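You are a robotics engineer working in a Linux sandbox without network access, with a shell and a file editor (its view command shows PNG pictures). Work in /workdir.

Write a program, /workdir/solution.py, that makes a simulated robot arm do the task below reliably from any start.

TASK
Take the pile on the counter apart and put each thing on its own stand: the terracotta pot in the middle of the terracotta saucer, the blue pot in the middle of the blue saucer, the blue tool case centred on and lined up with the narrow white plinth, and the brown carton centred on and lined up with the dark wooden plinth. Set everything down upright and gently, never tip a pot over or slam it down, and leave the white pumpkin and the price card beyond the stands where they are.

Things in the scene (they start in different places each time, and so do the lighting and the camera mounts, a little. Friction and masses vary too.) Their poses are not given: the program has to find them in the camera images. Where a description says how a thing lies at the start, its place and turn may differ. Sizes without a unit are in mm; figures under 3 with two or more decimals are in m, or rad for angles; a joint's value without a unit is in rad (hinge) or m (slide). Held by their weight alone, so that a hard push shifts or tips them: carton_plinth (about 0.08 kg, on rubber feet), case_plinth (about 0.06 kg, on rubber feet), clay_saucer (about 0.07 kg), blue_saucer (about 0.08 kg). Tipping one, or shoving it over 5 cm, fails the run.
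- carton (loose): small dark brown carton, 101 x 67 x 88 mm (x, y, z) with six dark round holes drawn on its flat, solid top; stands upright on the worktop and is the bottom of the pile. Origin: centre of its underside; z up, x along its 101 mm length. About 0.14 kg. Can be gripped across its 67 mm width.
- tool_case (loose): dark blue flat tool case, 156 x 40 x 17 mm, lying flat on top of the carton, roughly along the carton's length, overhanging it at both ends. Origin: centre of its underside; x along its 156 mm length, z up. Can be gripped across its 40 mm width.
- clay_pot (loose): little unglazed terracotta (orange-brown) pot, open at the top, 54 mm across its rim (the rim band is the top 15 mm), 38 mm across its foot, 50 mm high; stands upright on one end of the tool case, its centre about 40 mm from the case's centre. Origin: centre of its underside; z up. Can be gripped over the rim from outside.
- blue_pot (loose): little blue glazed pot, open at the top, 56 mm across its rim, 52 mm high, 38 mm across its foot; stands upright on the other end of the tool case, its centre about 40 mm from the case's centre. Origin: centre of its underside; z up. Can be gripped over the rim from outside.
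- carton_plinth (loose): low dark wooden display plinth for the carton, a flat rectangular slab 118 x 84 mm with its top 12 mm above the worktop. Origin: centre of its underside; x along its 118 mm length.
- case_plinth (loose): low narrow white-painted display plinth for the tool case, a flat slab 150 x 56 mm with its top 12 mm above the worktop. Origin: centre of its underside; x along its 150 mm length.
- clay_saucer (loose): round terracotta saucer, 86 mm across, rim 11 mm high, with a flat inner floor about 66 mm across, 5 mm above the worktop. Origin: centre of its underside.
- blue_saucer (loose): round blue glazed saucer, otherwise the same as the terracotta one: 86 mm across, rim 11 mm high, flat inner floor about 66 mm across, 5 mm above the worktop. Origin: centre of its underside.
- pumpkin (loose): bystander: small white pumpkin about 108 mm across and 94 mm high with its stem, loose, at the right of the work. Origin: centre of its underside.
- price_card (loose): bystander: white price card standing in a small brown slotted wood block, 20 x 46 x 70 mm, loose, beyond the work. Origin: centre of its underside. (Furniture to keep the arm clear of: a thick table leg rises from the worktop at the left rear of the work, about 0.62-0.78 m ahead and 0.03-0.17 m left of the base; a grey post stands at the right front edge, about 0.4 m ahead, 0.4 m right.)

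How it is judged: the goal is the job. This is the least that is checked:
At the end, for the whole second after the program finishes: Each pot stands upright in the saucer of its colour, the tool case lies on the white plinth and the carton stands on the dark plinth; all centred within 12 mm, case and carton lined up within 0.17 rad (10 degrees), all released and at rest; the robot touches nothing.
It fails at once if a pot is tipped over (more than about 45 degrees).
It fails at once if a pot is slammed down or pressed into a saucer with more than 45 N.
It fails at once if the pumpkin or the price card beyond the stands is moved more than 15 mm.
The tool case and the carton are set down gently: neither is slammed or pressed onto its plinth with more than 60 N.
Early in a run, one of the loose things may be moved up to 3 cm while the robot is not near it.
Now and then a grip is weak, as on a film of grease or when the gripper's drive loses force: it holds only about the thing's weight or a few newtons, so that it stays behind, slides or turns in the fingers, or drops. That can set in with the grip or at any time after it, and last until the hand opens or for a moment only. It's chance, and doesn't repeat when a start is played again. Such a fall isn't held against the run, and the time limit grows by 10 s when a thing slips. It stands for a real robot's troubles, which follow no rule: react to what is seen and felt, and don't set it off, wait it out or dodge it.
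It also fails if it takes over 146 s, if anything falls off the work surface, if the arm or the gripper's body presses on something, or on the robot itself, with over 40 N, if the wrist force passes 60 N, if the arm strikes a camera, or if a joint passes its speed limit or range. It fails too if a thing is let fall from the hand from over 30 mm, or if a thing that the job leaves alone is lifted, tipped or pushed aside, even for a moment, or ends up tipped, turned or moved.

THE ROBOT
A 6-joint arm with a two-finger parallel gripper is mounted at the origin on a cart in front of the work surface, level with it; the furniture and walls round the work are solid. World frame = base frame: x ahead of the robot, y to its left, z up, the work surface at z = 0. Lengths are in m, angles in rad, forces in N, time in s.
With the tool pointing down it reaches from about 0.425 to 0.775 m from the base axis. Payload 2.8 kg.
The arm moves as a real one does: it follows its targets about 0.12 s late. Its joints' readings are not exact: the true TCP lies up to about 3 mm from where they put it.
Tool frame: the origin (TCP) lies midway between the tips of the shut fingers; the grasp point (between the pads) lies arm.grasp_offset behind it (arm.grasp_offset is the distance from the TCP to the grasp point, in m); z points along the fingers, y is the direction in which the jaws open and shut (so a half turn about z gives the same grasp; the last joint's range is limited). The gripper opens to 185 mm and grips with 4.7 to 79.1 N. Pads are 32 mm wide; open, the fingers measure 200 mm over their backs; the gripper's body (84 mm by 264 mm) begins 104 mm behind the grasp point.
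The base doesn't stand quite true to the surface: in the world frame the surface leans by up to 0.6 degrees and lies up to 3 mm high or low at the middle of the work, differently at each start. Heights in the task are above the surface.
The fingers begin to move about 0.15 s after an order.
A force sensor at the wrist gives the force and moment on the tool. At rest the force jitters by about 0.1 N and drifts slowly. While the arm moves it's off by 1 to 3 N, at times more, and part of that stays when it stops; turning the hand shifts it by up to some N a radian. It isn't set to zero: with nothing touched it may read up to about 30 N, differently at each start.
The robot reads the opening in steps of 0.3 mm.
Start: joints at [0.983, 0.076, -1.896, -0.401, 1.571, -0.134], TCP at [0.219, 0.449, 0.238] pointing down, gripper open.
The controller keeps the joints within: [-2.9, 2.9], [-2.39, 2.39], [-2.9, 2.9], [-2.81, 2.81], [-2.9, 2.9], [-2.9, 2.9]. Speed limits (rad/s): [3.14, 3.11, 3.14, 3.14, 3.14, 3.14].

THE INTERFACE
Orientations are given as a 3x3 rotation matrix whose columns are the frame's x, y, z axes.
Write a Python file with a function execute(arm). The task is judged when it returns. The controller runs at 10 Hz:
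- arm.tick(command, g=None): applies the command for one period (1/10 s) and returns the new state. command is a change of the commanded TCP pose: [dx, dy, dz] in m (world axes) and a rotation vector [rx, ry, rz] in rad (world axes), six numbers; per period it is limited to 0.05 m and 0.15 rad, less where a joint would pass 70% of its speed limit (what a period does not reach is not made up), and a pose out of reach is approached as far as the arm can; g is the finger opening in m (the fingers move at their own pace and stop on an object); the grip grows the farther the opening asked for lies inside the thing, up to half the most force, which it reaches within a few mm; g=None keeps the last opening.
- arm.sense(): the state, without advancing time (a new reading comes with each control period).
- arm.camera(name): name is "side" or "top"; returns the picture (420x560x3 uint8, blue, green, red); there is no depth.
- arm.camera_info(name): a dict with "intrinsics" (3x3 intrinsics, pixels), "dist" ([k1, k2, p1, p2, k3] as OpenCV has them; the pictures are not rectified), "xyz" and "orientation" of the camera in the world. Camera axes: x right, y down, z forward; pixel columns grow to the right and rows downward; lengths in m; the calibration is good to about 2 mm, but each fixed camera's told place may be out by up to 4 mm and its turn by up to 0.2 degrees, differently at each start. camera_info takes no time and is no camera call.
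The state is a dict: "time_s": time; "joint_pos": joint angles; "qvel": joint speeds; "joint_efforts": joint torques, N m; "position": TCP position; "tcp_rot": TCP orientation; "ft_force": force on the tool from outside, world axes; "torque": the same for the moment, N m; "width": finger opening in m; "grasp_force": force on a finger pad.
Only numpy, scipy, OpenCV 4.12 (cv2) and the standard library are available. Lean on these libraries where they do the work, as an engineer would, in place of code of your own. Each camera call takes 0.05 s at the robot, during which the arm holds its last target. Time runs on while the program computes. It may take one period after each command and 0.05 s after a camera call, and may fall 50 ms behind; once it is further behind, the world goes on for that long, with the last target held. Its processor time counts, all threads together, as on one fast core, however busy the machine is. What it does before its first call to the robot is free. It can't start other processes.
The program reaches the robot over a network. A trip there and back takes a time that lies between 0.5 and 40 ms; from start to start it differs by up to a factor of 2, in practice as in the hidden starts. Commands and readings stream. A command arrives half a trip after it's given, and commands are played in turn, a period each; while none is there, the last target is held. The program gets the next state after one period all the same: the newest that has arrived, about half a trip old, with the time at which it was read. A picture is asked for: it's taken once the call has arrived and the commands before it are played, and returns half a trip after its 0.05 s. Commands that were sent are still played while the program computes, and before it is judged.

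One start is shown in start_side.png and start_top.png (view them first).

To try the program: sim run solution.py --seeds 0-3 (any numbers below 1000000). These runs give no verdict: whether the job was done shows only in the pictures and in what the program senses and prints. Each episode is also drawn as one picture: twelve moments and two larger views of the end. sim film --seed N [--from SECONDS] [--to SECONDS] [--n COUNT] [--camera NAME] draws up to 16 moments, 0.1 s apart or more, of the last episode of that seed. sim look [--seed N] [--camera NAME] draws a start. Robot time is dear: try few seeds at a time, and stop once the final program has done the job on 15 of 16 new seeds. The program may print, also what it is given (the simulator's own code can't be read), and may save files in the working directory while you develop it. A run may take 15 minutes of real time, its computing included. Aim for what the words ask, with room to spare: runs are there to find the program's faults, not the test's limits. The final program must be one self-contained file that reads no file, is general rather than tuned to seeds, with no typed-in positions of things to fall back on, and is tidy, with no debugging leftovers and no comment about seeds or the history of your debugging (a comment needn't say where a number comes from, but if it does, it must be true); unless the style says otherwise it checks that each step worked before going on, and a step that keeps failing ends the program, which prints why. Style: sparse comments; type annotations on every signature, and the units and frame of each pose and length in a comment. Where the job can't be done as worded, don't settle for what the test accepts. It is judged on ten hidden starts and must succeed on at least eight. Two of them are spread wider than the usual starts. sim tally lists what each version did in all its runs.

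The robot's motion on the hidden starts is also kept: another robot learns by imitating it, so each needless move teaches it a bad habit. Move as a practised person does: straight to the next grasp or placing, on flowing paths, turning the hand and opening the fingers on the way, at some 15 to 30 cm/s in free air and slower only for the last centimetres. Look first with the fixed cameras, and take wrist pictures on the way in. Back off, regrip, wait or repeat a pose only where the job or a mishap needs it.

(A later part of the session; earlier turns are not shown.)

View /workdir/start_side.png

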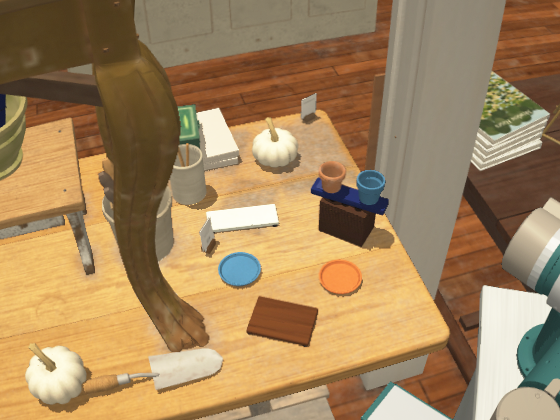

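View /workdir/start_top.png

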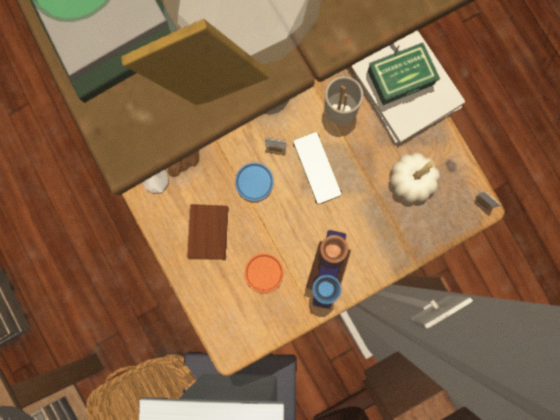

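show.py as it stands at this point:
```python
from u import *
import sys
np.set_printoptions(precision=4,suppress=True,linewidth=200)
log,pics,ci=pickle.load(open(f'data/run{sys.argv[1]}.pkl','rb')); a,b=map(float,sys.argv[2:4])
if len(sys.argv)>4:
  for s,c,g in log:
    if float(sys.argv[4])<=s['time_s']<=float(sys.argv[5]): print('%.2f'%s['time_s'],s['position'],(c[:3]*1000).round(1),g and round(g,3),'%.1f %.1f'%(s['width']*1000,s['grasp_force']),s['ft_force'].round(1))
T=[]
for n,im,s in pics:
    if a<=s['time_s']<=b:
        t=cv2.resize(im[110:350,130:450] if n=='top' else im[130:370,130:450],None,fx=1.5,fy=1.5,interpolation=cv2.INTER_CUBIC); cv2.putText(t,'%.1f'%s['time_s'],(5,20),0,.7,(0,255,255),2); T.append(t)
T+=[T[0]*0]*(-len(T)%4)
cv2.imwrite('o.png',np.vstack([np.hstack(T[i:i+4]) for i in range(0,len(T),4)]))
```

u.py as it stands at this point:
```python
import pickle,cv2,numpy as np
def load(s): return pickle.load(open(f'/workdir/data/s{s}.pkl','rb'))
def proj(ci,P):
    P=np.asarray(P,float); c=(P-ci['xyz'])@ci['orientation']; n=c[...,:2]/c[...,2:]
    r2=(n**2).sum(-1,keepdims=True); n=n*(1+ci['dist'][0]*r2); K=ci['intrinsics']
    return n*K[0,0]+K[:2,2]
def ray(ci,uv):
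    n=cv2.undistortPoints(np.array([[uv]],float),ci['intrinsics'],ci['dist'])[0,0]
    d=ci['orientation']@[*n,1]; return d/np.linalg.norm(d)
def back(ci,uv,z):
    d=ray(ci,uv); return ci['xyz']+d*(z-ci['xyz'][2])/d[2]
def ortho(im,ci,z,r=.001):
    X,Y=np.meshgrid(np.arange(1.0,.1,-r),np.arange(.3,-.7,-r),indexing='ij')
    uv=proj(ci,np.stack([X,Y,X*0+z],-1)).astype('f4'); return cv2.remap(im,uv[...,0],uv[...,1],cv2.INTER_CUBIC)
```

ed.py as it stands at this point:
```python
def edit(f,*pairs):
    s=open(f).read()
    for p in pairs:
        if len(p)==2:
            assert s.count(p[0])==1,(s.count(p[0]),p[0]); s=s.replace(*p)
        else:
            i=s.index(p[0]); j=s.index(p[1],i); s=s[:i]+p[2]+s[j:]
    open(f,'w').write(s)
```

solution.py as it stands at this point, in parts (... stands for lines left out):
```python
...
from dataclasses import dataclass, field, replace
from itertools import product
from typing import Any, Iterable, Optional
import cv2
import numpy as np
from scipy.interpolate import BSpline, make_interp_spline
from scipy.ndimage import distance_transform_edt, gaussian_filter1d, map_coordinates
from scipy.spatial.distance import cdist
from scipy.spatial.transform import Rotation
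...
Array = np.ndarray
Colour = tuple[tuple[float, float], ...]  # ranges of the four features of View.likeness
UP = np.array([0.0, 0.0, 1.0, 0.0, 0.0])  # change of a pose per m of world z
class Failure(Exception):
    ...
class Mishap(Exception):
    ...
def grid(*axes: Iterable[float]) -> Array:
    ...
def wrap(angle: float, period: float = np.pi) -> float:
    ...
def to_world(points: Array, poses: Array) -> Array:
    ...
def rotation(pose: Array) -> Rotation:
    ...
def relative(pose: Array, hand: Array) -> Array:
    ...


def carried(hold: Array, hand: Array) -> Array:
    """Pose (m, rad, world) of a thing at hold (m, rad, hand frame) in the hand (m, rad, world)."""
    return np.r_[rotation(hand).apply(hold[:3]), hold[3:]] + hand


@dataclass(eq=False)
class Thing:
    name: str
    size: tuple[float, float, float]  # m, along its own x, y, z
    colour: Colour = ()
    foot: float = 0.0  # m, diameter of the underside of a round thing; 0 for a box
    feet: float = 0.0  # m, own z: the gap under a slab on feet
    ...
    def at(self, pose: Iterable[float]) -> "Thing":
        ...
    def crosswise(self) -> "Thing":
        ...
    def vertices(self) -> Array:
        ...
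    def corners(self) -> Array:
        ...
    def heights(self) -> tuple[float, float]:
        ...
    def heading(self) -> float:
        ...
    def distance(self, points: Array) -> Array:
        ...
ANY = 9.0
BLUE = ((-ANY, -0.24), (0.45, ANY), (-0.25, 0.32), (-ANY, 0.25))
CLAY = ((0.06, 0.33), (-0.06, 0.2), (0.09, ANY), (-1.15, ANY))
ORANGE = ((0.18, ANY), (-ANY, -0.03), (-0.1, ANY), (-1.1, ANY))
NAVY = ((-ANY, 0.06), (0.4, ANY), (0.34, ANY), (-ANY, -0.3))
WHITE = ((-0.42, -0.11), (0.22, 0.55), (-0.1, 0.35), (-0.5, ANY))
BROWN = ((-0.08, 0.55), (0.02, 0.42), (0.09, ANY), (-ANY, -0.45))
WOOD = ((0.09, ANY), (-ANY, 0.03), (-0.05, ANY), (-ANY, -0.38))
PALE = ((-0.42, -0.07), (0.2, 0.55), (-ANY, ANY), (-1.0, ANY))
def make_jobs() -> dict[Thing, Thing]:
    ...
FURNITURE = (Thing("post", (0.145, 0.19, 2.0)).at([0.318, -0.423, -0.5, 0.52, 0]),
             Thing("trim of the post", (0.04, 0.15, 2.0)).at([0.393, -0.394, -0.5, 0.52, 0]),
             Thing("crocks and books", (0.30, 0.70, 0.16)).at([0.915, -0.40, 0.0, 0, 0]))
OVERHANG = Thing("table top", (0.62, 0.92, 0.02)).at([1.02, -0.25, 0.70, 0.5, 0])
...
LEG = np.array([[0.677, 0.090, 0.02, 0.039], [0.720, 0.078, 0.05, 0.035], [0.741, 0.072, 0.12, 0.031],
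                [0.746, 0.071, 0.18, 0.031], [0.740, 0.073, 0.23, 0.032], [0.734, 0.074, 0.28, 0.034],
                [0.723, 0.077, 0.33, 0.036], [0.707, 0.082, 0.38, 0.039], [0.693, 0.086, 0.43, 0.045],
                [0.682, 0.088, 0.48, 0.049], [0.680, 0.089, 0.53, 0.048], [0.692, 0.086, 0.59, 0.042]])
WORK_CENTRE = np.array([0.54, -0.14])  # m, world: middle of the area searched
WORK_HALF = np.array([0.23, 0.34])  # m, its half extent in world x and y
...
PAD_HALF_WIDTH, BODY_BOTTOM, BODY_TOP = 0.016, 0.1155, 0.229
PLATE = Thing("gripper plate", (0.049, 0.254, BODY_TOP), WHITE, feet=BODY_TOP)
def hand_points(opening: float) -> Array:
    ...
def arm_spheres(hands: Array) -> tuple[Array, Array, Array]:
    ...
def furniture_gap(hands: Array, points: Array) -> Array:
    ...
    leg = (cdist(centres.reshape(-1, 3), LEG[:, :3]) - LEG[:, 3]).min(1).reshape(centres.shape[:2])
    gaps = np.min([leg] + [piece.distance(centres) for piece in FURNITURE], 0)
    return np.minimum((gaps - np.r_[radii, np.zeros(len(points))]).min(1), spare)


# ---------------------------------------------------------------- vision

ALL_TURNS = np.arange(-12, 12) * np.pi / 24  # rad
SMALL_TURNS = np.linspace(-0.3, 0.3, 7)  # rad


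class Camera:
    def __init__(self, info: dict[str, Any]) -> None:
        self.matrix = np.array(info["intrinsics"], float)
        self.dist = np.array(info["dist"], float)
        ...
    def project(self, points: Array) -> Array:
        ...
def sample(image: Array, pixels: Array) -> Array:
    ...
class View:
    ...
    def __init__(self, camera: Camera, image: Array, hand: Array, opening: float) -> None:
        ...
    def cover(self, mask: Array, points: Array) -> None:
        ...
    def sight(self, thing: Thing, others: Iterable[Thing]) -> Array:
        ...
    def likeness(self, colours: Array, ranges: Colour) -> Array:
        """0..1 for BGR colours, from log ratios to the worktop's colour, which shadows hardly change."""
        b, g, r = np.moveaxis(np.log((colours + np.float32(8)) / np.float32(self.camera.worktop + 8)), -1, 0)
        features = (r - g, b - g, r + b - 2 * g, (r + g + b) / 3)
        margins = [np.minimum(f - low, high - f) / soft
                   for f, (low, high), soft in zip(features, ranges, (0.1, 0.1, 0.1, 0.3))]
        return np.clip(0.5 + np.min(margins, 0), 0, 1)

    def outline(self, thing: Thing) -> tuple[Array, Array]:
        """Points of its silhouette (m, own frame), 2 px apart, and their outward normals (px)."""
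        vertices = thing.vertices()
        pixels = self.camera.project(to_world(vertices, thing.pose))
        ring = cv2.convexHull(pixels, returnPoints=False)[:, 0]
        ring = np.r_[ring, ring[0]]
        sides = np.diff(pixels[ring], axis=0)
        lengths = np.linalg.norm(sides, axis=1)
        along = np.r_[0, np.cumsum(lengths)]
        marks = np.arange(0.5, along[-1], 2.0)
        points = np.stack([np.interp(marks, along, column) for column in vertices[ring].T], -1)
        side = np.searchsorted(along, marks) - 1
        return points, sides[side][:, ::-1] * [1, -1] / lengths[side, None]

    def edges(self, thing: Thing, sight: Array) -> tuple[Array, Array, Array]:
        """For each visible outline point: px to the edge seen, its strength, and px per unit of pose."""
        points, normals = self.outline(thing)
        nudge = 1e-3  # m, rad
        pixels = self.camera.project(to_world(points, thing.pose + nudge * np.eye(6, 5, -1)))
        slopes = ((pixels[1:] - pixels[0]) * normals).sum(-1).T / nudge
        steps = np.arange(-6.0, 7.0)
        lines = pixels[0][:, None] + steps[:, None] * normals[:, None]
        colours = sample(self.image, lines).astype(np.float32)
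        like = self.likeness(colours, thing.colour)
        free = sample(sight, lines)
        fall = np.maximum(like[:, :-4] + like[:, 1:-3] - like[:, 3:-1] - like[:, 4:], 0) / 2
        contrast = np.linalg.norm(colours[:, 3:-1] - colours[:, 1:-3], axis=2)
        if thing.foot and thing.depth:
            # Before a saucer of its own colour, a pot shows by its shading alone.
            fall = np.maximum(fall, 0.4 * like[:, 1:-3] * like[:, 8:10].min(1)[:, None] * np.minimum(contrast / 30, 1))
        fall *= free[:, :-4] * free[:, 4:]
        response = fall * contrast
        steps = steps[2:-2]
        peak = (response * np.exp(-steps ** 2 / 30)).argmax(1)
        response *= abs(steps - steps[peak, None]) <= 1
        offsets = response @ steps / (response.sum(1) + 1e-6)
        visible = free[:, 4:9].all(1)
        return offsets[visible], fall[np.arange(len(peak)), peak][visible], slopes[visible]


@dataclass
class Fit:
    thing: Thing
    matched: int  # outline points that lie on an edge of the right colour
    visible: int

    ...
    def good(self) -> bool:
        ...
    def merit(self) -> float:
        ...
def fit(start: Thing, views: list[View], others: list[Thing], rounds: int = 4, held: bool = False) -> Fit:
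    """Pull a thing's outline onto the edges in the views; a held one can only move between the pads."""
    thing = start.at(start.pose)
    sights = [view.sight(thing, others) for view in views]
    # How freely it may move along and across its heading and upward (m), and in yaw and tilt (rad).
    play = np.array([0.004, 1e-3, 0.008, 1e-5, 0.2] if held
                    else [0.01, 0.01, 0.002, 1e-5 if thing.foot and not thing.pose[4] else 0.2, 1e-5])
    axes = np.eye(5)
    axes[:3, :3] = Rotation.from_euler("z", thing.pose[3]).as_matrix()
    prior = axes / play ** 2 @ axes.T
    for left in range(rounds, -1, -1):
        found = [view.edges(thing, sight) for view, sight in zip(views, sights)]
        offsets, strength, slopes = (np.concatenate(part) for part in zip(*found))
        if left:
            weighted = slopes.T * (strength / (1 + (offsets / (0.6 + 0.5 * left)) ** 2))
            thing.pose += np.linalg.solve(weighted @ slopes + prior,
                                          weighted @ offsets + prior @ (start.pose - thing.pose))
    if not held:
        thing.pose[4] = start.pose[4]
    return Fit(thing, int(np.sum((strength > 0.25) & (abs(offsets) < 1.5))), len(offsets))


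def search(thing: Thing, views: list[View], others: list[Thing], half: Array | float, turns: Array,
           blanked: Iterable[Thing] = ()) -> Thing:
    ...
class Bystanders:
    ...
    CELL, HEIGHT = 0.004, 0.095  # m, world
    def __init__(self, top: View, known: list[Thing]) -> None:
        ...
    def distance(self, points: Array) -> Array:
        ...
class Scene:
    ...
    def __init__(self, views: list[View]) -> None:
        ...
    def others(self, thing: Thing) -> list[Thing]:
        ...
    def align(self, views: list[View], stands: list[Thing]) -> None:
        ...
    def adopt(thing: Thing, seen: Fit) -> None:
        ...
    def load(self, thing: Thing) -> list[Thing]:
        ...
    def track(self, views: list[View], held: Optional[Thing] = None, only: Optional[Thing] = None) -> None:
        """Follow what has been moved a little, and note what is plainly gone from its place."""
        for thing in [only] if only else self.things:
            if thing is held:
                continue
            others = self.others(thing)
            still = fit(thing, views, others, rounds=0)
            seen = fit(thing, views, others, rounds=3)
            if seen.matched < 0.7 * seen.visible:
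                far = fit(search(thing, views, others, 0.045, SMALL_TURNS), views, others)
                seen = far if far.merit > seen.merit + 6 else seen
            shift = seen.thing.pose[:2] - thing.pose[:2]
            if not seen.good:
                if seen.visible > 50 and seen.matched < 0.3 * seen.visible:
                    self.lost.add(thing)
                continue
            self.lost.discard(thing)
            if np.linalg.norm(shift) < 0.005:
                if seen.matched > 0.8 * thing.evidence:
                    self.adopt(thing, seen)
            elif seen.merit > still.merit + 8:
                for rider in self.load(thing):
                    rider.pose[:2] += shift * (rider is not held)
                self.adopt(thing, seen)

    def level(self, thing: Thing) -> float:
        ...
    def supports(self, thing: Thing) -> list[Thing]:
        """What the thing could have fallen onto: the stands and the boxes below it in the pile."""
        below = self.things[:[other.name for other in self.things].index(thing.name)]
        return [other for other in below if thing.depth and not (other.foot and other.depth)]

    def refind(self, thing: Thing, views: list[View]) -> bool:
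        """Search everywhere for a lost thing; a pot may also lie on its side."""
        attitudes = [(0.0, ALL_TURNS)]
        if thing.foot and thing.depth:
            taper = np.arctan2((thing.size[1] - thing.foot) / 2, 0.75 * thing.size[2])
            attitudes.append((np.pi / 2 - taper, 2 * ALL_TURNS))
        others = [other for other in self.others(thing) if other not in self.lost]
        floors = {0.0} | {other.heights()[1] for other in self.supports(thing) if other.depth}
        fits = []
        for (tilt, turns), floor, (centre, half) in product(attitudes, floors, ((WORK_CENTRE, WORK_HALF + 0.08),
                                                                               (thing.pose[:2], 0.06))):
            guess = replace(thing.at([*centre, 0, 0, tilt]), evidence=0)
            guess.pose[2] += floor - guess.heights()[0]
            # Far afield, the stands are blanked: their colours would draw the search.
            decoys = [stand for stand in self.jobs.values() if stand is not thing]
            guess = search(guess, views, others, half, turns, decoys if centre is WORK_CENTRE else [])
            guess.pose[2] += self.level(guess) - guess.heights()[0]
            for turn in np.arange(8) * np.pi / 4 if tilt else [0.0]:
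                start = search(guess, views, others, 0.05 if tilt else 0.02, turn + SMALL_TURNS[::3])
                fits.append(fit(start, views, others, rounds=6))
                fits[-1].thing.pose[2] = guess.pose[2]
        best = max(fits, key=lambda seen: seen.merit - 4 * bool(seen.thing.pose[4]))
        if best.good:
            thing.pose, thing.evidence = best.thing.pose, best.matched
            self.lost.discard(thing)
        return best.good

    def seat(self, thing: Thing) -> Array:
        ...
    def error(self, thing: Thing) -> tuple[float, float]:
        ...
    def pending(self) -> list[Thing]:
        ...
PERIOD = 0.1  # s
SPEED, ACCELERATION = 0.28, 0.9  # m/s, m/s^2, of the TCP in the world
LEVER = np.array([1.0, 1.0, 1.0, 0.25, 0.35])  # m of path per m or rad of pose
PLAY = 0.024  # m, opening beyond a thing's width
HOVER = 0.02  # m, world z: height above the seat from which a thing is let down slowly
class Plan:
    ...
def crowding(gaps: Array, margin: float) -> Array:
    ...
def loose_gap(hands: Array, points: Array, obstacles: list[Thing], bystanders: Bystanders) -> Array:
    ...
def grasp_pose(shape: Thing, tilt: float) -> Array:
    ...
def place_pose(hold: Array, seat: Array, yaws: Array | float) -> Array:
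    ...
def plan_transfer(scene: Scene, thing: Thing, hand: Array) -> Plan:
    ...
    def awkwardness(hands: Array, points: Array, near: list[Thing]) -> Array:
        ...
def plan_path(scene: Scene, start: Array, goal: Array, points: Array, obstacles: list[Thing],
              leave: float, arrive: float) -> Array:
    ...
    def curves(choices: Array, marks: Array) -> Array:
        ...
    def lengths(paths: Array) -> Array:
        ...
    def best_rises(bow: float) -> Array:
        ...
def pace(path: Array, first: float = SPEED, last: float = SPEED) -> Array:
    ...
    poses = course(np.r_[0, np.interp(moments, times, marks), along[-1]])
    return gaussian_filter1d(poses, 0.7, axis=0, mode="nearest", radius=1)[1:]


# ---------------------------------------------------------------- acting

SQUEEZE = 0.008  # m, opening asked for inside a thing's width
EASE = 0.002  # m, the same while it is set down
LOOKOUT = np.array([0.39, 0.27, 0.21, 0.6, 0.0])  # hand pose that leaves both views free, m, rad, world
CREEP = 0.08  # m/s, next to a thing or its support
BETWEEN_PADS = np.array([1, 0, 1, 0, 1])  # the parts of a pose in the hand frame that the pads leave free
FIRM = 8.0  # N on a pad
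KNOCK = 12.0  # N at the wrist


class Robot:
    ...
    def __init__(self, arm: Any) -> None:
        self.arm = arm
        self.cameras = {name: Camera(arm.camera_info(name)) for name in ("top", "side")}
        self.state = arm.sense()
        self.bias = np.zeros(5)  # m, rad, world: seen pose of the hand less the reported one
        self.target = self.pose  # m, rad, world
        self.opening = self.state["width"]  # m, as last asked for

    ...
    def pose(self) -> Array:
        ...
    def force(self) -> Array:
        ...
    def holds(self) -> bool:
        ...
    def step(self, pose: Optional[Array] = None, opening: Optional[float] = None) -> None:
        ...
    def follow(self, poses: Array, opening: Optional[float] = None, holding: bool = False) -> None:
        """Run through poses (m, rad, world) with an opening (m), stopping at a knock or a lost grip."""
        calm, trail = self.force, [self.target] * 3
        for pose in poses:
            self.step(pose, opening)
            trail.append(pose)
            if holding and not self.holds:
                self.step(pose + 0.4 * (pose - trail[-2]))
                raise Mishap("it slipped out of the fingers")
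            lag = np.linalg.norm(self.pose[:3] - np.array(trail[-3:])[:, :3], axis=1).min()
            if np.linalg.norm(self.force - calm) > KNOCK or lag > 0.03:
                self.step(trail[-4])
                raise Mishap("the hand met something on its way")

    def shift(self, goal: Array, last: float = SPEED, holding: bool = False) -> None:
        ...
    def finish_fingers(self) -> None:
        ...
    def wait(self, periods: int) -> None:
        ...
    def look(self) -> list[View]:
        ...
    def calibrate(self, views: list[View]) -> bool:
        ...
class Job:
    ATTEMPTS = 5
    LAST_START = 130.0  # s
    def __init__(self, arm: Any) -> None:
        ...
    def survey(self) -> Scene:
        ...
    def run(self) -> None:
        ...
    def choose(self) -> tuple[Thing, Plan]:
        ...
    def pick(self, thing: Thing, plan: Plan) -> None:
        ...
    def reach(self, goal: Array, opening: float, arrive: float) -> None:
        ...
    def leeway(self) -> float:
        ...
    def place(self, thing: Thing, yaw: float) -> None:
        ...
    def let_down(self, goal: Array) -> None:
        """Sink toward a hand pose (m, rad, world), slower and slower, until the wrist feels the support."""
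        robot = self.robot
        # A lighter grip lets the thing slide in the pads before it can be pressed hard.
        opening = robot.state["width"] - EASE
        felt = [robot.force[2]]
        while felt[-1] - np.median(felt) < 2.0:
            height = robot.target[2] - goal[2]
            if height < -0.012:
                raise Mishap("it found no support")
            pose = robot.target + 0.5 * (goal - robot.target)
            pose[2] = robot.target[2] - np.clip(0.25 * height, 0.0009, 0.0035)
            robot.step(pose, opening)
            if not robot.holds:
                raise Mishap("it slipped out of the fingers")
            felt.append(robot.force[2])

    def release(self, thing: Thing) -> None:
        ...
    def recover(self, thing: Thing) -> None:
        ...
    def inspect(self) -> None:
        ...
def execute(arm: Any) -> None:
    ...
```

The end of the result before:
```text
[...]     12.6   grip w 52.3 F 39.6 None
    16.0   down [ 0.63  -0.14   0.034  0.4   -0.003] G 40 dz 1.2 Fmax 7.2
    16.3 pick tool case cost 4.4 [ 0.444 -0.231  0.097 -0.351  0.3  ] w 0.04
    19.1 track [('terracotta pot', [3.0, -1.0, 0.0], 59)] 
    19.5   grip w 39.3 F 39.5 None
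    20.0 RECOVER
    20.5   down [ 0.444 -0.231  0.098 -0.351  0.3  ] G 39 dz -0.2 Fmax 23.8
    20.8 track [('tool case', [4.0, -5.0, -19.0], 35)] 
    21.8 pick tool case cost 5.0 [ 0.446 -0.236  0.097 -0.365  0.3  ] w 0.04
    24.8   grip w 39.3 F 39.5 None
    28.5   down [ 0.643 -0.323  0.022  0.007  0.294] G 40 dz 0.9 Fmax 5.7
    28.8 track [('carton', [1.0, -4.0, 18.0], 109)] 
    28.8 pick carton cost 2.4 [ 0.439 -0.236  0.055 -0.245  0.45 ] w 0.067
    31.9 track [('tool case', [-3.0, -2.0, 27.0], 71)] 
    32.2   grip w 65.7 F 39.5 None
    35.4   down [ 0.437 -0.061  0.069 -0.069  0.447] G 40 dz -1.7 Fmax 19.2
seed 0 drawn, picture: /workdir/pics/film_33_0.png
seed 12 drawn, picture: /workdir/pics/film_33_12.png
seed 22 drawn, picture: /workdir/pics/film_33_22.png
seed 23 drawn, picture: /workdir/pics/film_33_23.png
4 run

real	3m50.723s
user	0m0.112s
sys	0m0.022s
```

```bash
cd /workdir; python3 show.py 23 0 1 34.2 35.8; python3 show.py 23 19 25 18.6 20.8; python3 show.py 23 19 25 24 25.6;  python3 - <<'E'
from u import *
T=[]
for sd,p,ts in((0,(.636,-.275),(19.1,22.3)),(12,(.546,-.186),(17.3,35)),(22,(.426,-.198),(11.5,22.5)),(23,(.57,.008),(12.2,19.1)),(4,(.677,-.137),(10,13.2)),(3,(.539,-.114),(15.8,19.2))):
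    log,pics,ci=pickle.load(open(f'data/run{sd}.pkl','rb'))
    for t in ts:
      for n in('top','side'):
        _,im,s=min([q for q in pics if q[0]==n],key=lambda q:abs(q[2]['time_s']-t)); c=proj(ci[n],[*p,.02]).astype(int)
        T.append(cv2.resize(im[c[1]-30:c[1]+30,c[0]-30:c[0]+30],None,fx=4,fy=4,interpolation=cv2.INTER_CUBIC))
cv2.imwrite('z.png',np.vstack([np.hstack(T[i:i+8]) for i in range(0,24,8)]))
E
```

View /workdir/o.png

View /workdir/z.png

```text
34.23 [ 0.4369 -0.059   0.0836] [ 0.   0.  -3.2] 0.064 65.7 39.5 [-8.1  3.4 -2.7]
34.33 [ 0.4366 -0.0588  0.08  ] [ 0.   0.  -2.4] 0.064 65.7 39.5 [-8.8  3.5 -2.6]
34.43 [ 0.4365 -0.0587  0.0772] [ 0.   0.  -1.8] 0.064 65.7 39.5 [-8.5  3.3 -2.6]
34.53 [ 0.4367 -0.0587  0.0753] [ 0.   0.  -1.4] 0.064 65.7 39.5 [-8.2  3.5 -2.5]
34.63 [ 0.4368 -0.0586  0.0738] [ 0.  0. -1.] 0.064 65.7 39.5 [-8.5  3.4 -2.6]
34.73 [ 0.4368 -0.0586  0.0727] [ 0.   0.  -0.9] 0.064 65.7 39.5 [-8.6  3.4 -2.5]
34.83 [ 0.4368 -0.0587  0.0718] [ 0.   0.  -0.9] 0.064 65.7 39.5 [-8.6  3.3 -2.1]
34.93 [ 0.4369 -0.0587  0.0709] [ 0.   0.  -0.9] 0.064 65.7 39.5 [-8.3  3.1 -2.4]
35.03 [ 0.4368 -0.0587  0.07  ] [ 0.   0.  -0.9] 0.064 65.7 39.5 [-8.2  3.1 -2.5]
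35.13 [ 0.4368 -0.0587  0.069 ] [ 0.   0.  -0.9] 0.064 65.7 39.5 [-8.5  3.3 -2.3]
35.23 [ 0.4368 -0.0586  0.0681] [ 0.   0.  -0.9] 0.064 65.7 39.5 [-8.4  3.2 -2.4]
35.33 [ 0.4368 -0.0586  0.0672] [ 0.   0.  -0.9] 0.064 65.7 39.5 [-8.4  3.1 -2.5]
35.43 [ 0.4371 -0.0587  0.0668] [ 0.   0.  -0.9] 0.064 65.7 39.5 [-14.5   6.3  16.2]
35.53 [ 0.4371 -0.0586  0.0668] [0.  0.  0.8] 0.091 65.7 39.5 [-18.8   6.1  26. ]
35.63 [ 0.4372 -0.0587  0.0666] [0. 0. 0.] None 68.1 0.0 [-9.9  2.9 -2.5]
35.73 [ 0.4371 -0.0586  0.0661] [0. 0. 0.] None 83.1 0.0 [-8.7  3.1 -1.6]
18.67 [ 0.4442 -0.2282  0.1213] [  0.   -0.  -10.6] 0.064 64.0 0.0 [-8.9  3.1 -1.8]
18.77 [ 0.4432 -0.2275  0.108 ] [ 0.   0.  -4.6] 0.064 64.0 0.0 [-8.7  3.1 -2. ]
18.87 [ 0.4433 -0.2275  0.1009] [ 0.   0.  -0.9] 0.064 64.0 0.0 [-8.6  2.9 -1.7]
18.97 [ 0.4438 -0.2281  0.0984] [0. 0. 0.] 0.032 64.0 0.0 [-8.7  3.2 -1.1]
19.07 [ 0.4441 -0.2286  0.098 ] [0. 0. 0.] None 61.9 0.0 [-8.6  3.4 -1.1]
19.36 [ 0.444  -0.2289  0.0977] [0. 0. 0.] None 39.3 39.5 [-10.1   5.    3.7]
19.46 [ 0.444  -0.2289  0.0977] [0. 0. 0.] None 39.3 39.5 [-11.2   5.6   8.6]
19.56 [ 0.444  -0.2289  0.0977] [0.  0.  0.9] None 39.3 39.5 [-11.4   5.8   8.6]
19.66 [ 0.444  -0.2289  0.0977] [0.  0.  4.3] None 39.3 39.5 [-11.4   5.7   8.7]
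19.76 [ 0.4425 -0.2279  0.0979] [ 0.  -0.   9.7] None 39.3 39.5 [-7.7  3.  -2.4]
19.86 [ 0.4401 -0.2264  0.1034] [ 0.1  0.1 14. ] None 39.3 39.5 [-9.4  3.2 -4.2]
19.96 [ 0.4432 -0.2283  0.1151] [ -0.1  -0.1 -28. ] None 39.3 39.5 [-6.3  2.2  3.7]
20.06 [ 0.4468 -0.2307  0.1106] [0. 0. 0.] None 39.3 39.5 [-8.2  2.2 -1.3]
20.16 [ 0.4434 -0.2285  0.1002] [0. 0. 0.] None 39.3 39.5 [-9.5  3.7 -4.5]
20.26 [ 0.4435 -0.2286  0.0982] [ 0.   0.  -0.9] 0.037 39.3 39.5 [-8.9  3.3 -3.2]
20.36 [ 0.4444 -0.2292  0.0983] [ 0.   0.  -0.9] 0.037 39.3 39.5 [-8.6  2.8 -2.3]
20.46 [ 0.4445 -0.2292  0.0976] [ 0.   0.  -0.9] 0.037 39.3 39.5 [-15.8   8.2  19.3]
20.56 [ 0.4448 -0.2294  0.0976] [0.  0.  0.8] 0.064 39.3 39.5 [-16.6   8.5  20.4]
20.66 [ 0.4447 -0.2293  0.0974] [0. 0. 0.] None 41.4 0.0 [-10.    3.5  -2.4]
20.76 [ 0.4443 -0.2292  0.0967] [0. 0. 0.] None 56.4 0.0 [-8.8  3.3 -1.1]
24.06 [ 0.4486 -0.2325  0.1181] [ 0.   0.  -8.2] 0.064 64.0 0.0 [-8.8  2.9 -0.8]
24.16 [ 0.4478 -0.2321  0.1081] [-0.  0. -4.] 0.064 64.0 0.0 [-8.   3.1 -1.3]
24.26 [ 0.447  -0.2323  0.1014] [-0.   0.  -0.9] 0.064 64.0 0.0 [-8.4  3.5 -1.4]
24.36 [ 0.4464 -0.2328  0.0985] [0. 0. 0.] 0.032 64.0 0.0 [-8.4  3.1 -1.7]
24.46 [ 0.4464 -0.2333  0.0979] [0. 0. 0.] None 61.9 0.0 [-8.6  3.1 -1.4]
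24.69 [ 0.4462 -0.2337  0.0976] [0. 0. 0.] None 39.3 39.5 [-9.7  3.9  3.2]
24.79 [ 0.4462 -0.2337  0.0976] [0. 0. 0.] None 39.3 39.5 [-10.2   4.3   4.7]
24.89 [ 0.4462 -0.2337  0.0976] [-0.   0.   0.9] None 39.3 39.5 [-10.2   4.3   4.9]
24.99 [ 0.4462 -0.2337  0.0976] [ 0.  -0.   4.3] None 39.3 39.5 [-10.3   4.5   4.9]
25.09 [ 0.4445 -0.2328  0.0978] [0.  0.  9.6] None 39.3 39.5 [-8.   2.7 -1.9]
25.19 [ 0.4422 -0.2313  0.1036] [ 0.1  0.1 13.9] None 39.3 39.5 [-8.6  3.4 -4. ]
25.29 [ 0.4435 -0.2322  0.1167] [ 1.7  1.1 11.8] None 39.3 39.5 [-8.7  3.5 -2.8]
25.39 [ 0.4452 -0.2332  0.1296] [6.9 4.4 6.3] None 39.3 39.5 [-9.7  2.5 -1.6]
25.49 [ 0.4503 -0.2314  0.1384] [14.   8.9  1.7] None 39.3 39.5 [-10.    2.1  -3.3]
25.59 [ 0.4619 -0.2256  0.1444] [19.5 12.4 -2.1] None 39.3 39.5 [-10.4   1.9  -2. ]
```

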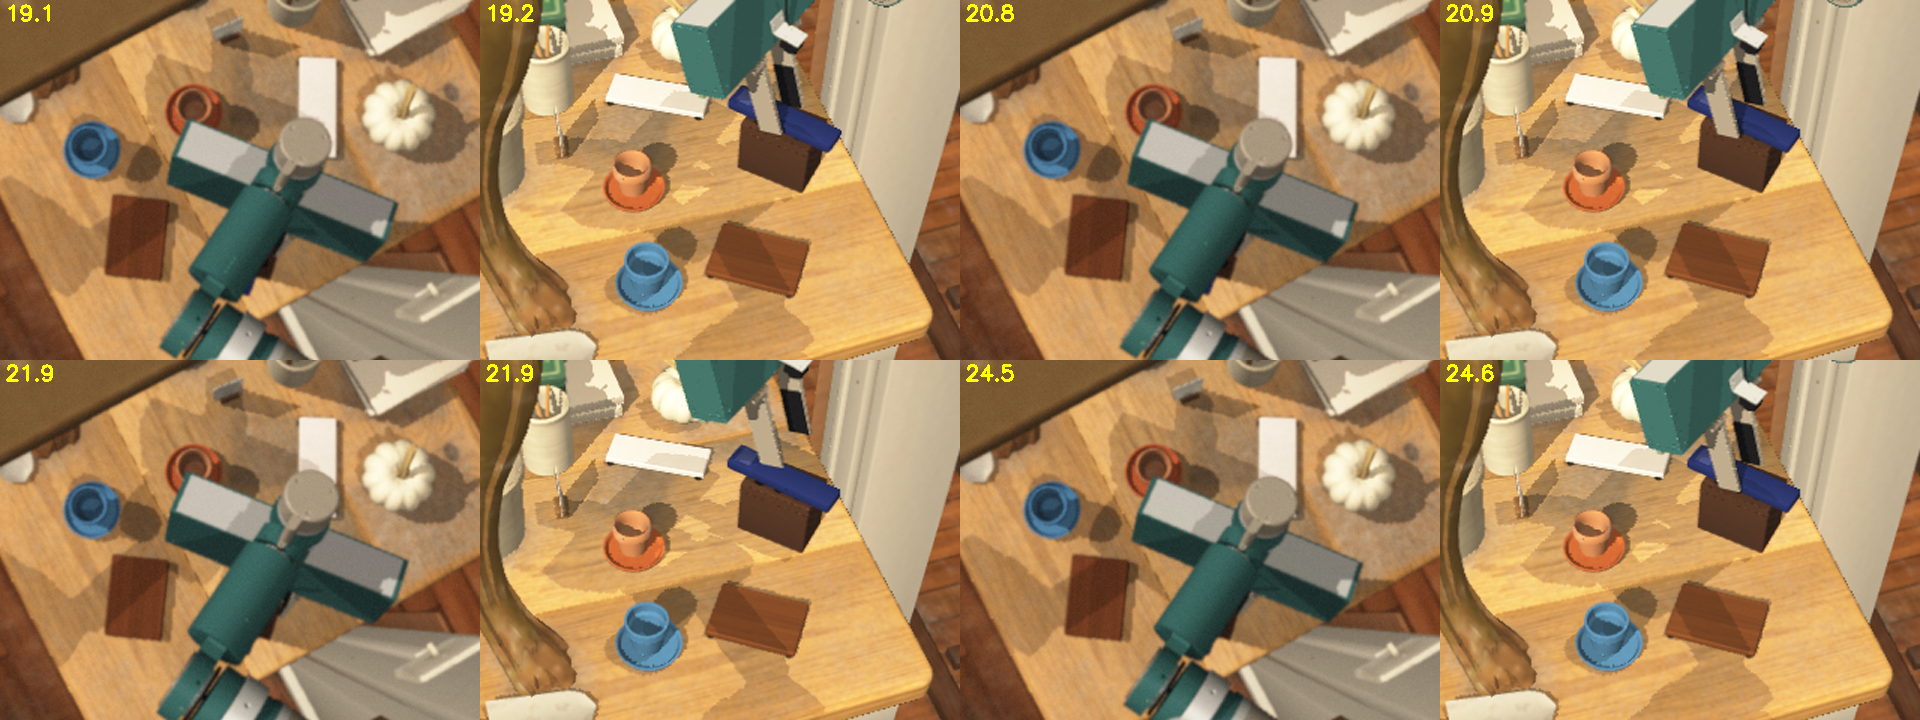

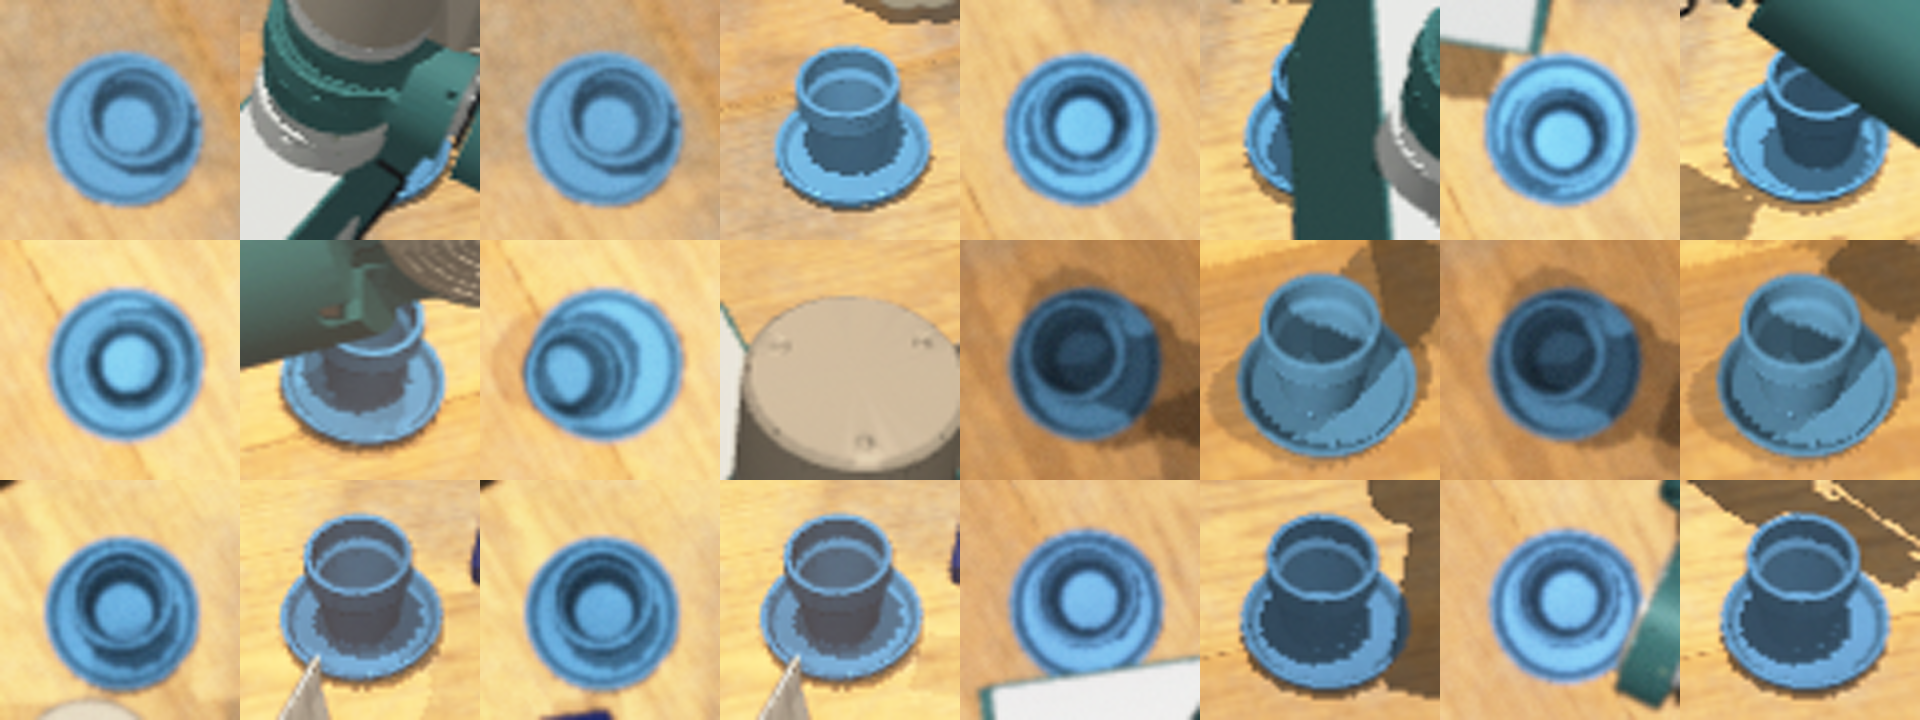

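```bash
cd /workdir; python3 - <<'E'
from ed import edit
edit('p1.py',("    def at(",'''    @property
    def is_pot(self) -> bool:
        return bool(self.foot and self.depth)

    def at('''))
edit('p2.py',
("    def outline(","        pixels = self.camera.project(to_world(vertices",'''    def outline(self, thing: Thing, vertices: Array) -> tuple[Array, Array]:
        """Points round the vertices' silhouette (both m, own frame), 2 px apart, and outward normals (px)."""
'''),
("    def edges(","@dataclass",'''    def edges(self, thing: Thing, sight: Array, mouth: bool) -> tuple[Array, Array, Array]:
        """For each visible point of its silhouette, or of a pot's mouth: px to the edge seen, the
        edge's strength, and how the point moves with the pose (px per m or rad, world)."""
        vertices = thing.vertices()
        if mouth:
            vertices = vertices[vertices[:, 2] == thing.size[2]] * [MOUTH, MOUTH, 1]
        points, normals = self.outline(thing, vertices)
        nudge = 1e-3  # m, rad
        pixels = self.camera.project(to_world(points, thing.pose + nudge * np.eye(6, 5, -1)))
        slopes = ((pixels[1:] - pixels[0]) * normals).sum(-1).T / nudge
        steps = np.arange(-6.0, 7.0)
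        lines = pixels[0][:, None] + steps[:, None] * normals[:, None]
        colours = sample(self.image, lines).astype(np.float32)
        like = self.likeness(colours, thing.colour)
        free = sample(sight, lines)
        visible = free[:, 4:9].all(1)
        if mouth:
            # The lit rim round the shaded inside shows even before a saucer of the same colour.
            light = np.log(colours.sum(2) + 24)
            contrast = np.maximum(light[:, 3:-1] - light[:, 1:-3], 0)
            strength = like[:, 2:-2] * np.minimum(contrast / 0.3, 1)
        else:
            contrast = np.linalg.norm(colours[:, 3:-1] - colours[:, 1:-3], axis=2)
            strength = np.maximum(like[:, :-4] + like[:, 1:-3] - like[:, 3:-1] - like[:, 4:], 0) / 2
            if thing.is_pot:
                visible &= like[:, 4:9].min(1) < 0.6
        strength *= free[:, :-4] * free[:, 4:]
        response = strength * contrast
        steps = steps[2:-2]
        peak = (response * np.exp(-steps ** 2 / (12 if mouth else 30))).argmax(1)
        response *= abs(steps - steps[peak, None]) <= 1
        offsets = response @ steps / (response.sum(1) + 1e-6)
        return offsets[visible], strength[np.arange(len(peak)), peak][visible], slopes[visible]


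'''),
("ALL_TURNS = ","MOUTH = 0.85  # inner over outer diameter of a pot's rim\nALL_TURNS = "),
("[view.edges(thing, sight) for view, sight in zip(views, sights)]","[view.edges(thing, sight, mouth) for view, sight in zip(views, sights)\n                 for mouth in {False, thing.is_pot and abs(start.pose[4]) < 0.5}]"),
("not (other.foot and other.depth)","not other.is_pot"),
("        if thing.foot and thing.depth:\n            taper","        if thing.is_pot:\n            taper"),
("            if np.linalg.norm(shift) < 0.005:","                for rider",'''            if np.linalg.norm((seen.thing.corners() - thing.corners())[:, :2], axis=1).max() < 0.006:
                if seen.matched > 0.8 * thing.evidence:
                    self.adopt(thing, seen)
            elif seen.merit > max(still.merit + 8, 12):
'''))
edit('p3.py',
("        calm, trail = self.force, [self.target] * 3\n","        trail = [self.target] * 3\n        if not holding:\n            self.calm = self.force\n"),
("self.force - calm) > KNOCK or lag > 0.03:\n                self.step(trail[-4])","self.force - self.calm) > KNOCK * (2 if len(trail) < 8 and holding else 1) or lag > 0.03:\n                self.step(self.pose + 0.3 * (trail[-4] - self.pose))"),
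("        self.opening = self.state[","        self.calm = self.force  # N, world axes: the wrist's reading with nothing touched\n        self.opening = self.state["),
("""        # A lighter grip lets the thing slide in the pads before it can be pressed hard.
        opening = robot.state["width"] - EASE
""",""),("robot.step(pose, opening)\n            if not robot","robot.step(pose)\n            if not robot"),
("EASE = 0.002  # m, the same while it is set down\n",""),("0.0009, 0.0035","0.0008, 0.0035"))
E
cat p1.py p2.py p3.py > solution.py; cat > t3.py <<'E'
from solution import *
import pickle
np.set_printoptions(precision=1,suppress=True,linewidth=200)
def hp(s):
    y,t,_=Rotation.from_matrix(s['tcp_rot']*[1,-1,-1]).as_euler('ZYX'); return np.r_[s['position'],y,t]
for sd,t0,t1 in((0,17,99),(12,15,34),(22,16.5,17),(22,9,16),(23,17,99),(4,14,99),(3,14,99)):
    log,pics,ci=pickle.load(open(f'data/run{sd}.pkl','rb')); C={n:Camera(ci[n]) for n in ci}
    VV=[([View(C[n],im,hp(s),s['width']) for n,im,s in pics[i:i+2]],pics[i][2]['time_s']) for i in range(0,len(pics),2)]
    sc=Scene(VV[0][0]); sc.track(VV[2][0]); pots=list(sc.jobs)[:2]
    for V,t in VV:
        if t0<t<t1:
            o=[]
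            for p in pots:
              for off in (0,.007):
                g=np.r_[sc.seat(p),0,0]; f=fit(p.at(g+[off,0,0,0,0]),V,[]); o+=[((f.thing.pose-g)*1000)[:3],f.matched,f.visible,'|']
            print(sd,round(t,1),*o)
    print('  empty',[(f.matched,f.visible) for p in pots for dx in(0,.012) for f in [fit(p.at(np.r_[sc.seat(p)+[dx,0,0],0,0]),VV[0][0],[])]])
E
python3 t3.py;  OMP_NUM_THREADS=1 python3 tp.py | grep -v '^   '
```

```text
0 19.1 [ 1.2 -1.3 -1.2] 88 91 | [ 1.3 -1.2 -1.1] 88 91 | [ 3.6 -6.2  0. ] 30 42 | [ 5.1 -4.3  0.1] 29 42 |
0 21.4 [ 0.2 -2.4  0. ] 13 13 | [ 2.4 -3.1  0. ] 16 16 | [ 2.9 -5.8 -7. ] 60 89 | [ 3.4 -5.2 -6.4] 62 89 |
0 22.5 [ 0.5 -1.9  0. ] 13 13 | [ 1.1 -2.1  0. ] 13 13 | [ 2.8 -5.7 -6.9] 62 89 | [ 3.4 -5.1 -6.3] 63 89 |
0 25.5 [ 1.6 -1.8 -1.6] 75 77 | [ 1.6 -1.8 -1.7] 75 77 | [ 3.6 -6.1  0. ] 30 42 | [ 5.1 -4.3  0.1] 29 42 |
0 28.6 [ 1.1 -2.6 -2.8] 77 79 | [ 1.2 -2.6 -2.8] 76 79 | [ 2.9 -5.9 -7. ] 61 89 | [ 3.4 -5.2 -6.4] 63 89 |
0 30.6 [ 1.  -2.4 -2.4] 79 81 | [ 1.  -2.5 -2.5] 79 81 | [ 2.9 -5.8 -7. ] 60 89 | [ 3.4 -5.2 -6.3] 63 89 |
0 31.8 [ 1.1 -2.3 -2.5] 76 78 | [ 1.  -2.2 -2.3] 76 78 | [ 2.9 -5.8 -7. ] 60 89 | [ 3.4 -5.1 -6.3] 62 89 |
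  empty [(0, 91), (2, 91), (13, 89), (16, 90)]
12 17.4 [ 0.2 -0.3 -0.1] 33 33 | [ 0.4 -0.3 -0.1] 33 33 | [9.1 4.7 0. ] 31 51 | [10.4 -0.4 -0.4] 28 51 |
12 20.4 [ 0.3 -0.5 -1.1] 84 91 | [ 0.4 -0.6 -1. ] 85 91 | [1.4 3.8 3. ] 52 83 | [ 6.2 -3.7 -3.9] 39 80 |
12 22.0 [ 0.2 -0.7 -1.3] 86 91 | [ 0.3 -0.7 -1.2] 85 91 | [1.5 3.8 2.9] 53 84 | [ 6.7 -1.4 -2.3] 34 82 |
12 24.4 [ 0.4 -0.9 -0.8] 77 80 | [ 0.5 -1.  -0.8] 77 80 | [ 2.  -0.5  0. ] 15 18 | [ 2.  -0.3 -0. ] 15 18 |
12 25.9 [ 0.6 -0.8 -0.4] 72 76 | [ 0.6 -0.9 -0.5] 70 76 | [ -3.2 -17.    0.6] 16 17 | [-3.7  9.1 -0.3] 5 31 |
12 27.6 [ 0.6 -0.9 -0.5] 78 80 | [ 0.5 -0.9 -0.5] 77 80 | [-5.7 -0.4 -0. ] 15 18 | [-5.5 -0.9 -0. ] 14 17 |
12 30.7 [ 0.3 -0.  -0. ] 30 30 | [ 0.3 -0.1 -0.1] 30 30 | [ 6.3  2.4 -0.6] 34 73 | [ 8.5  1.5 -1. ] 31 74 |
12 33.5 [ 0.1 -0.2 -1. ] 71 80 | [ 0.2 -0.1 -0.9] 71 80 | [ 4.5  5.1 -2.3] 31 78 | [ 8.7  1.5 -1.1] 28 72 |
  empty [(6, 91), (3, 91), (16, 92), (18, 92)]
  empty [(11, 84), (10, 84), (4, 92), (18, 92)]
22 11.6 [  0.9 -11.8   0. ] 12 84 | [10.5 -6.8  0.1] 12 84 | [-4.6 -7.5 -2.3] 21 56 | [14.3 -0.1 -0.6] 30 53 |
22 14.4 [-2.1 -1.2 -0. ] 13 29 | [ 2.  -1.5 -0.6] 11 30 | [0.1 1.6 0.1] 35 50 | [0.3 1.7 0. ] 34 50 |
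  empty [(11, 84), (10, 84), (4, 92), (18, 92)]
23 19.1 [ 2.6 -1.6  0.6] 58 81 | [ 2.9 -1.7  0.4] 57 81 | [0.6 5.6 4.9] 58 96 | [3.7 3.8 1.5] 50 96 |
23 20.8 [ 2.3 -1.6  0.6] 58 81 | [ 2.7 -1.4  0.7] 59 81 | [0.6 5.6 4.9] 57 96 | [3.8 3.8 1.4] 51 95 |
23 21.9 [ 2.4 -1.4  0.6] 54 77 | [ 2.9 -1.4  0.5] 53 77 | [0.7 5.5 4.9] 59 96 | [3.9 3.7 1.5] 51 95 |
23 24.5 [ 2.2 -1.1  0.9] 55 81 | [ 2.5 -1.4  0.7] 57 81 | [0.5 5.6 4.8] 59 96 | [3.7 3.8 1.5] 48 95 |
23 27.3 [ 2.1 -1.6  0.6] 62 89 | [ 3.  -1.8  0.5] 56 89 | [0.6 5.4 4.5] 56 96 | [3.7 3.  1.1] 49 95 |
23 28.9 [ 1.8 -1.9  0.5] 63 89 | [ 2.2 -1.6  0.7] 57 89 | [0.6 5.3 4.4] 55 96 | [3.6 3.1 1.1] 48 95 |
23 32.0 [ 2.4 -1.5  0.8] 53 78 | [ 2.7 -1.3  0.9] 51 78 | [0.7 5.6 4.7] 59 96 | [3.7 3.8 1.5] 46 95 |
23 33.9 [ 1.5 -1.8  0.6] 54 68 | [ 1.7 -1.7  0.7] 52 69 | [ 1.1  1.2 -0.1] 32 54 | [1.8 1.7 0.2] 34 55 |
23 35.8 [ 1.4 -1.3 -0. ] 43 68 | [ 1.5 -1.5 -0.1] 47 68 | [1.1 1.7 0.4] 27 52 | [2.6 2.8 0.7] 40 58 |
23 37.0 [ 2.  -1.4  1.3] 59 74 | [ 2.  -1.   1.5] 59 75 | [ 1.1  1.2 -0.1] 32 53 | [ 1.3  1.2 -0.2] 32 53 |
  empty [(0, 89), (2, 89), (18, 95), (16, 95)]
4 15.3 [ 0.8 -1.3 -0.2] 65 83 | [ 0.8 -1.2  0. ] 65 83 | [0.8 4.5 1.1] 65 92 | [ 3.3  1.1 -2.1] 54 91 |
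4 17.1 [ 1.2 -0.4  0.6] 73 93 | [ 1.2 -0.3  0.7] 73 93 | [0.8 4.4 1. ] 63 92 | [ 3.4  0.9 -2.2] 53 91 |
4 18.5 [ 1.1 -0.4  1.1] 70 93 | [ 1.1 -0.4  1. ] 71 93 | [0.8 4.3 1. ] 64 92 | [ 3.5  0.4 -2.7] 55 91 |
4 20.5 [ 0.8 -2.2 -1. ] 58 74 | [ 0.9 -2.1 -1. ] 61 74 | [0.7 4.7 1.3] 65 92 | [ 3.2  1.4 -1.8] 55 92 |
4 22.2 [ 1.2 -0.7  0.5] 85 85 | [ 1.3 -0.7  0.5] 84 85 | [ 3.7  1.9 -1.7] 39 65 | [ 4.6  0.8 -2.7] 32 64 |
4 23.7 [ 1.1 -0.8  0.4] 82 82 | [ 1.1 -0.7  0.4] 82 82 | [ 3.2  3.  -0.5] 46 72 | [ 4.4  0.9 -2.2] 39 71 |
4 24.9 [ 1.2 -1.1  0. ] 92 93 | [ 1.2 -1.2 -0.1] 93 93 | [ 5.  -0.1 -0. ] 28 54 | [ 5.4 -1.   0. ] 29 54 |
  empty [(0, 93), (0, 92), (16, 92), (15, 92)]
3 15.7 [ 2.2 -1.5 -1.2] 78 88 | [ 2.2 -1.4 -1.5] 78 88 | [1.1 9.3 6.1] 59 93 | [5.6 5.5 2.1] 40 93 |
3 17.8 [ 2.4 -0.8 -1.1] 59 70 | [ 2.4 -0.9 -1.1] 58 70 | [0.5 8.7 6.9] 47 83 | [4.2 5.2 3. ] 32 82 |
3 19.2 [ 2.3 -0.5 -0.8] 58 69 | [ 2.4 -0.4 -0.8] 59 69 | [0.7 8.3 7.3] 46 83 | [5.1 3.9 2.3] 30 82 |
3 21.3 [ 2.2 -1.4 -1.7] 76 88 | [ 2.3 -1.4 -1.8] 75 88 | [1.2 9.2 5.9] 58 93 | [5.5 5.6 2.2] 39 93 |
3 23.6 [ 1.9 -1.6 -2.2] 67 72 | [ 2.2 -1.5 -2.4] 68 73 | [ 9.8 -2.4  0. ] 16 29 | [10.2 -4.9  0. ] 17 31 |
3 24.6 [ 2.2 -1.4 -2. ] 65 78 | [ 2.5 -1.4 -2.1] 70 79 | [10.3 -2.9 -0. ] 16 32 | [10.6 -4.6 -0.1] 20 33 |
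3 25.7 [ 1.9 -1.7 -0.7] 46 49 | [ 2.  -1.5 -0.7] 47 49 | [ 9.3  0.5 -0.3] 13 43 | [10.4 -3.2 -0.3] 18 44 |
  empty [(4, 88), (4, 88), (18, 93), (18, 93)]
0 scene 0.33 track 0.099 [126, 117, 199, 180, 106, 98, 84, 92]
1 scene 0.32 track 0.109 [125, 76, 184, 175, 100, 104, 89, 94]
2 scene 0.31 track 0.111 [99, 129, 162, 175, 97, 105, 100, 80]
3 scene 0.34 track 0.095 [120, 123, 182, 194, 97, 99, 97, 86]
4 scene 0.32 track 0.106 [129, 118, 144, 190, 92, 94, 99, 71]
5 scene 0.30 track 0.099 [126, 114, 195, 180, 106, 88, 98, 85]
6 scene 0.28 track 0.106 [119, 129, 137, 185, 99, 90, 96, 77]
7 scene 0.32 track 0.112 [119, 118, 184, 146, 102, 107, 102, 88]
8 scene 0.30 track 0.106 [120, 121, 183, 191, 98, 95, 96, 83]
9 scene 0.32 track 0.098 [103, 116, 182, 185, 87, 103, 99, 81]
10 scene 0.31 track 0.083 [119, 126, 199, 144, 88, 96, 97, 85]
11 scene 0.22 track 0.069 [128, 131, 192, 129, 95, 104, 99, 63]
12 scene 0.21 track 0.062 [109, 120, 174, 175, 94, 105, 102, 89]
13 scene 0.21 track 0.067 [98, 131, 197, 184, 110, 94, 98, 78]
14 scene 0.21 track 0.068 [120, 127, 203, 178, 101, 89, 95, 83]
15 scene 0.22 track 0.069 [124, 105, 185, 179, 96, 101, 84, 87]
16 scene 0.21 track 0.064 [120, 121, 143, 174, 98, 118, 102, 99]
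17 scene 0.21 track 0.066 [100, 122, 184, 181, 99, 106, 103, 95]
18 scene 0.21 track 0.061 [128, 114, 186, 121, 102, 86, 97, 83]
19 scene 0.20 track 0.066 [119, 125, 189, 192, 98, 93, 96, 86]
20 scene 0.20 track 0.058 [108, 118, 189, 159, 100, 105, 102, 80]
21 scene 0.20 track 0.062 [121, 100, 199, 183, 103, 81, 95, 74]
22 scene 0.35 track 0.103 [113, 121, 184, 160, 89, 106, 86, 92]
23 scene 0.35 track 0.101 [120, 127, 178, 188, 92, 97, 97, 73]
Traceback (most recent call last):
  File "<stdin>", line 7, in <module>
  File "/workdir/ed.py", line 5, in edit
    assert s.count(p[0])==1,(s.count(p[0]),p[0]); s=s.replace(*p)
           ^^^^^^^^^^^^^^^^
AssertionError: (2, 'ALL_TURNS = ')
```

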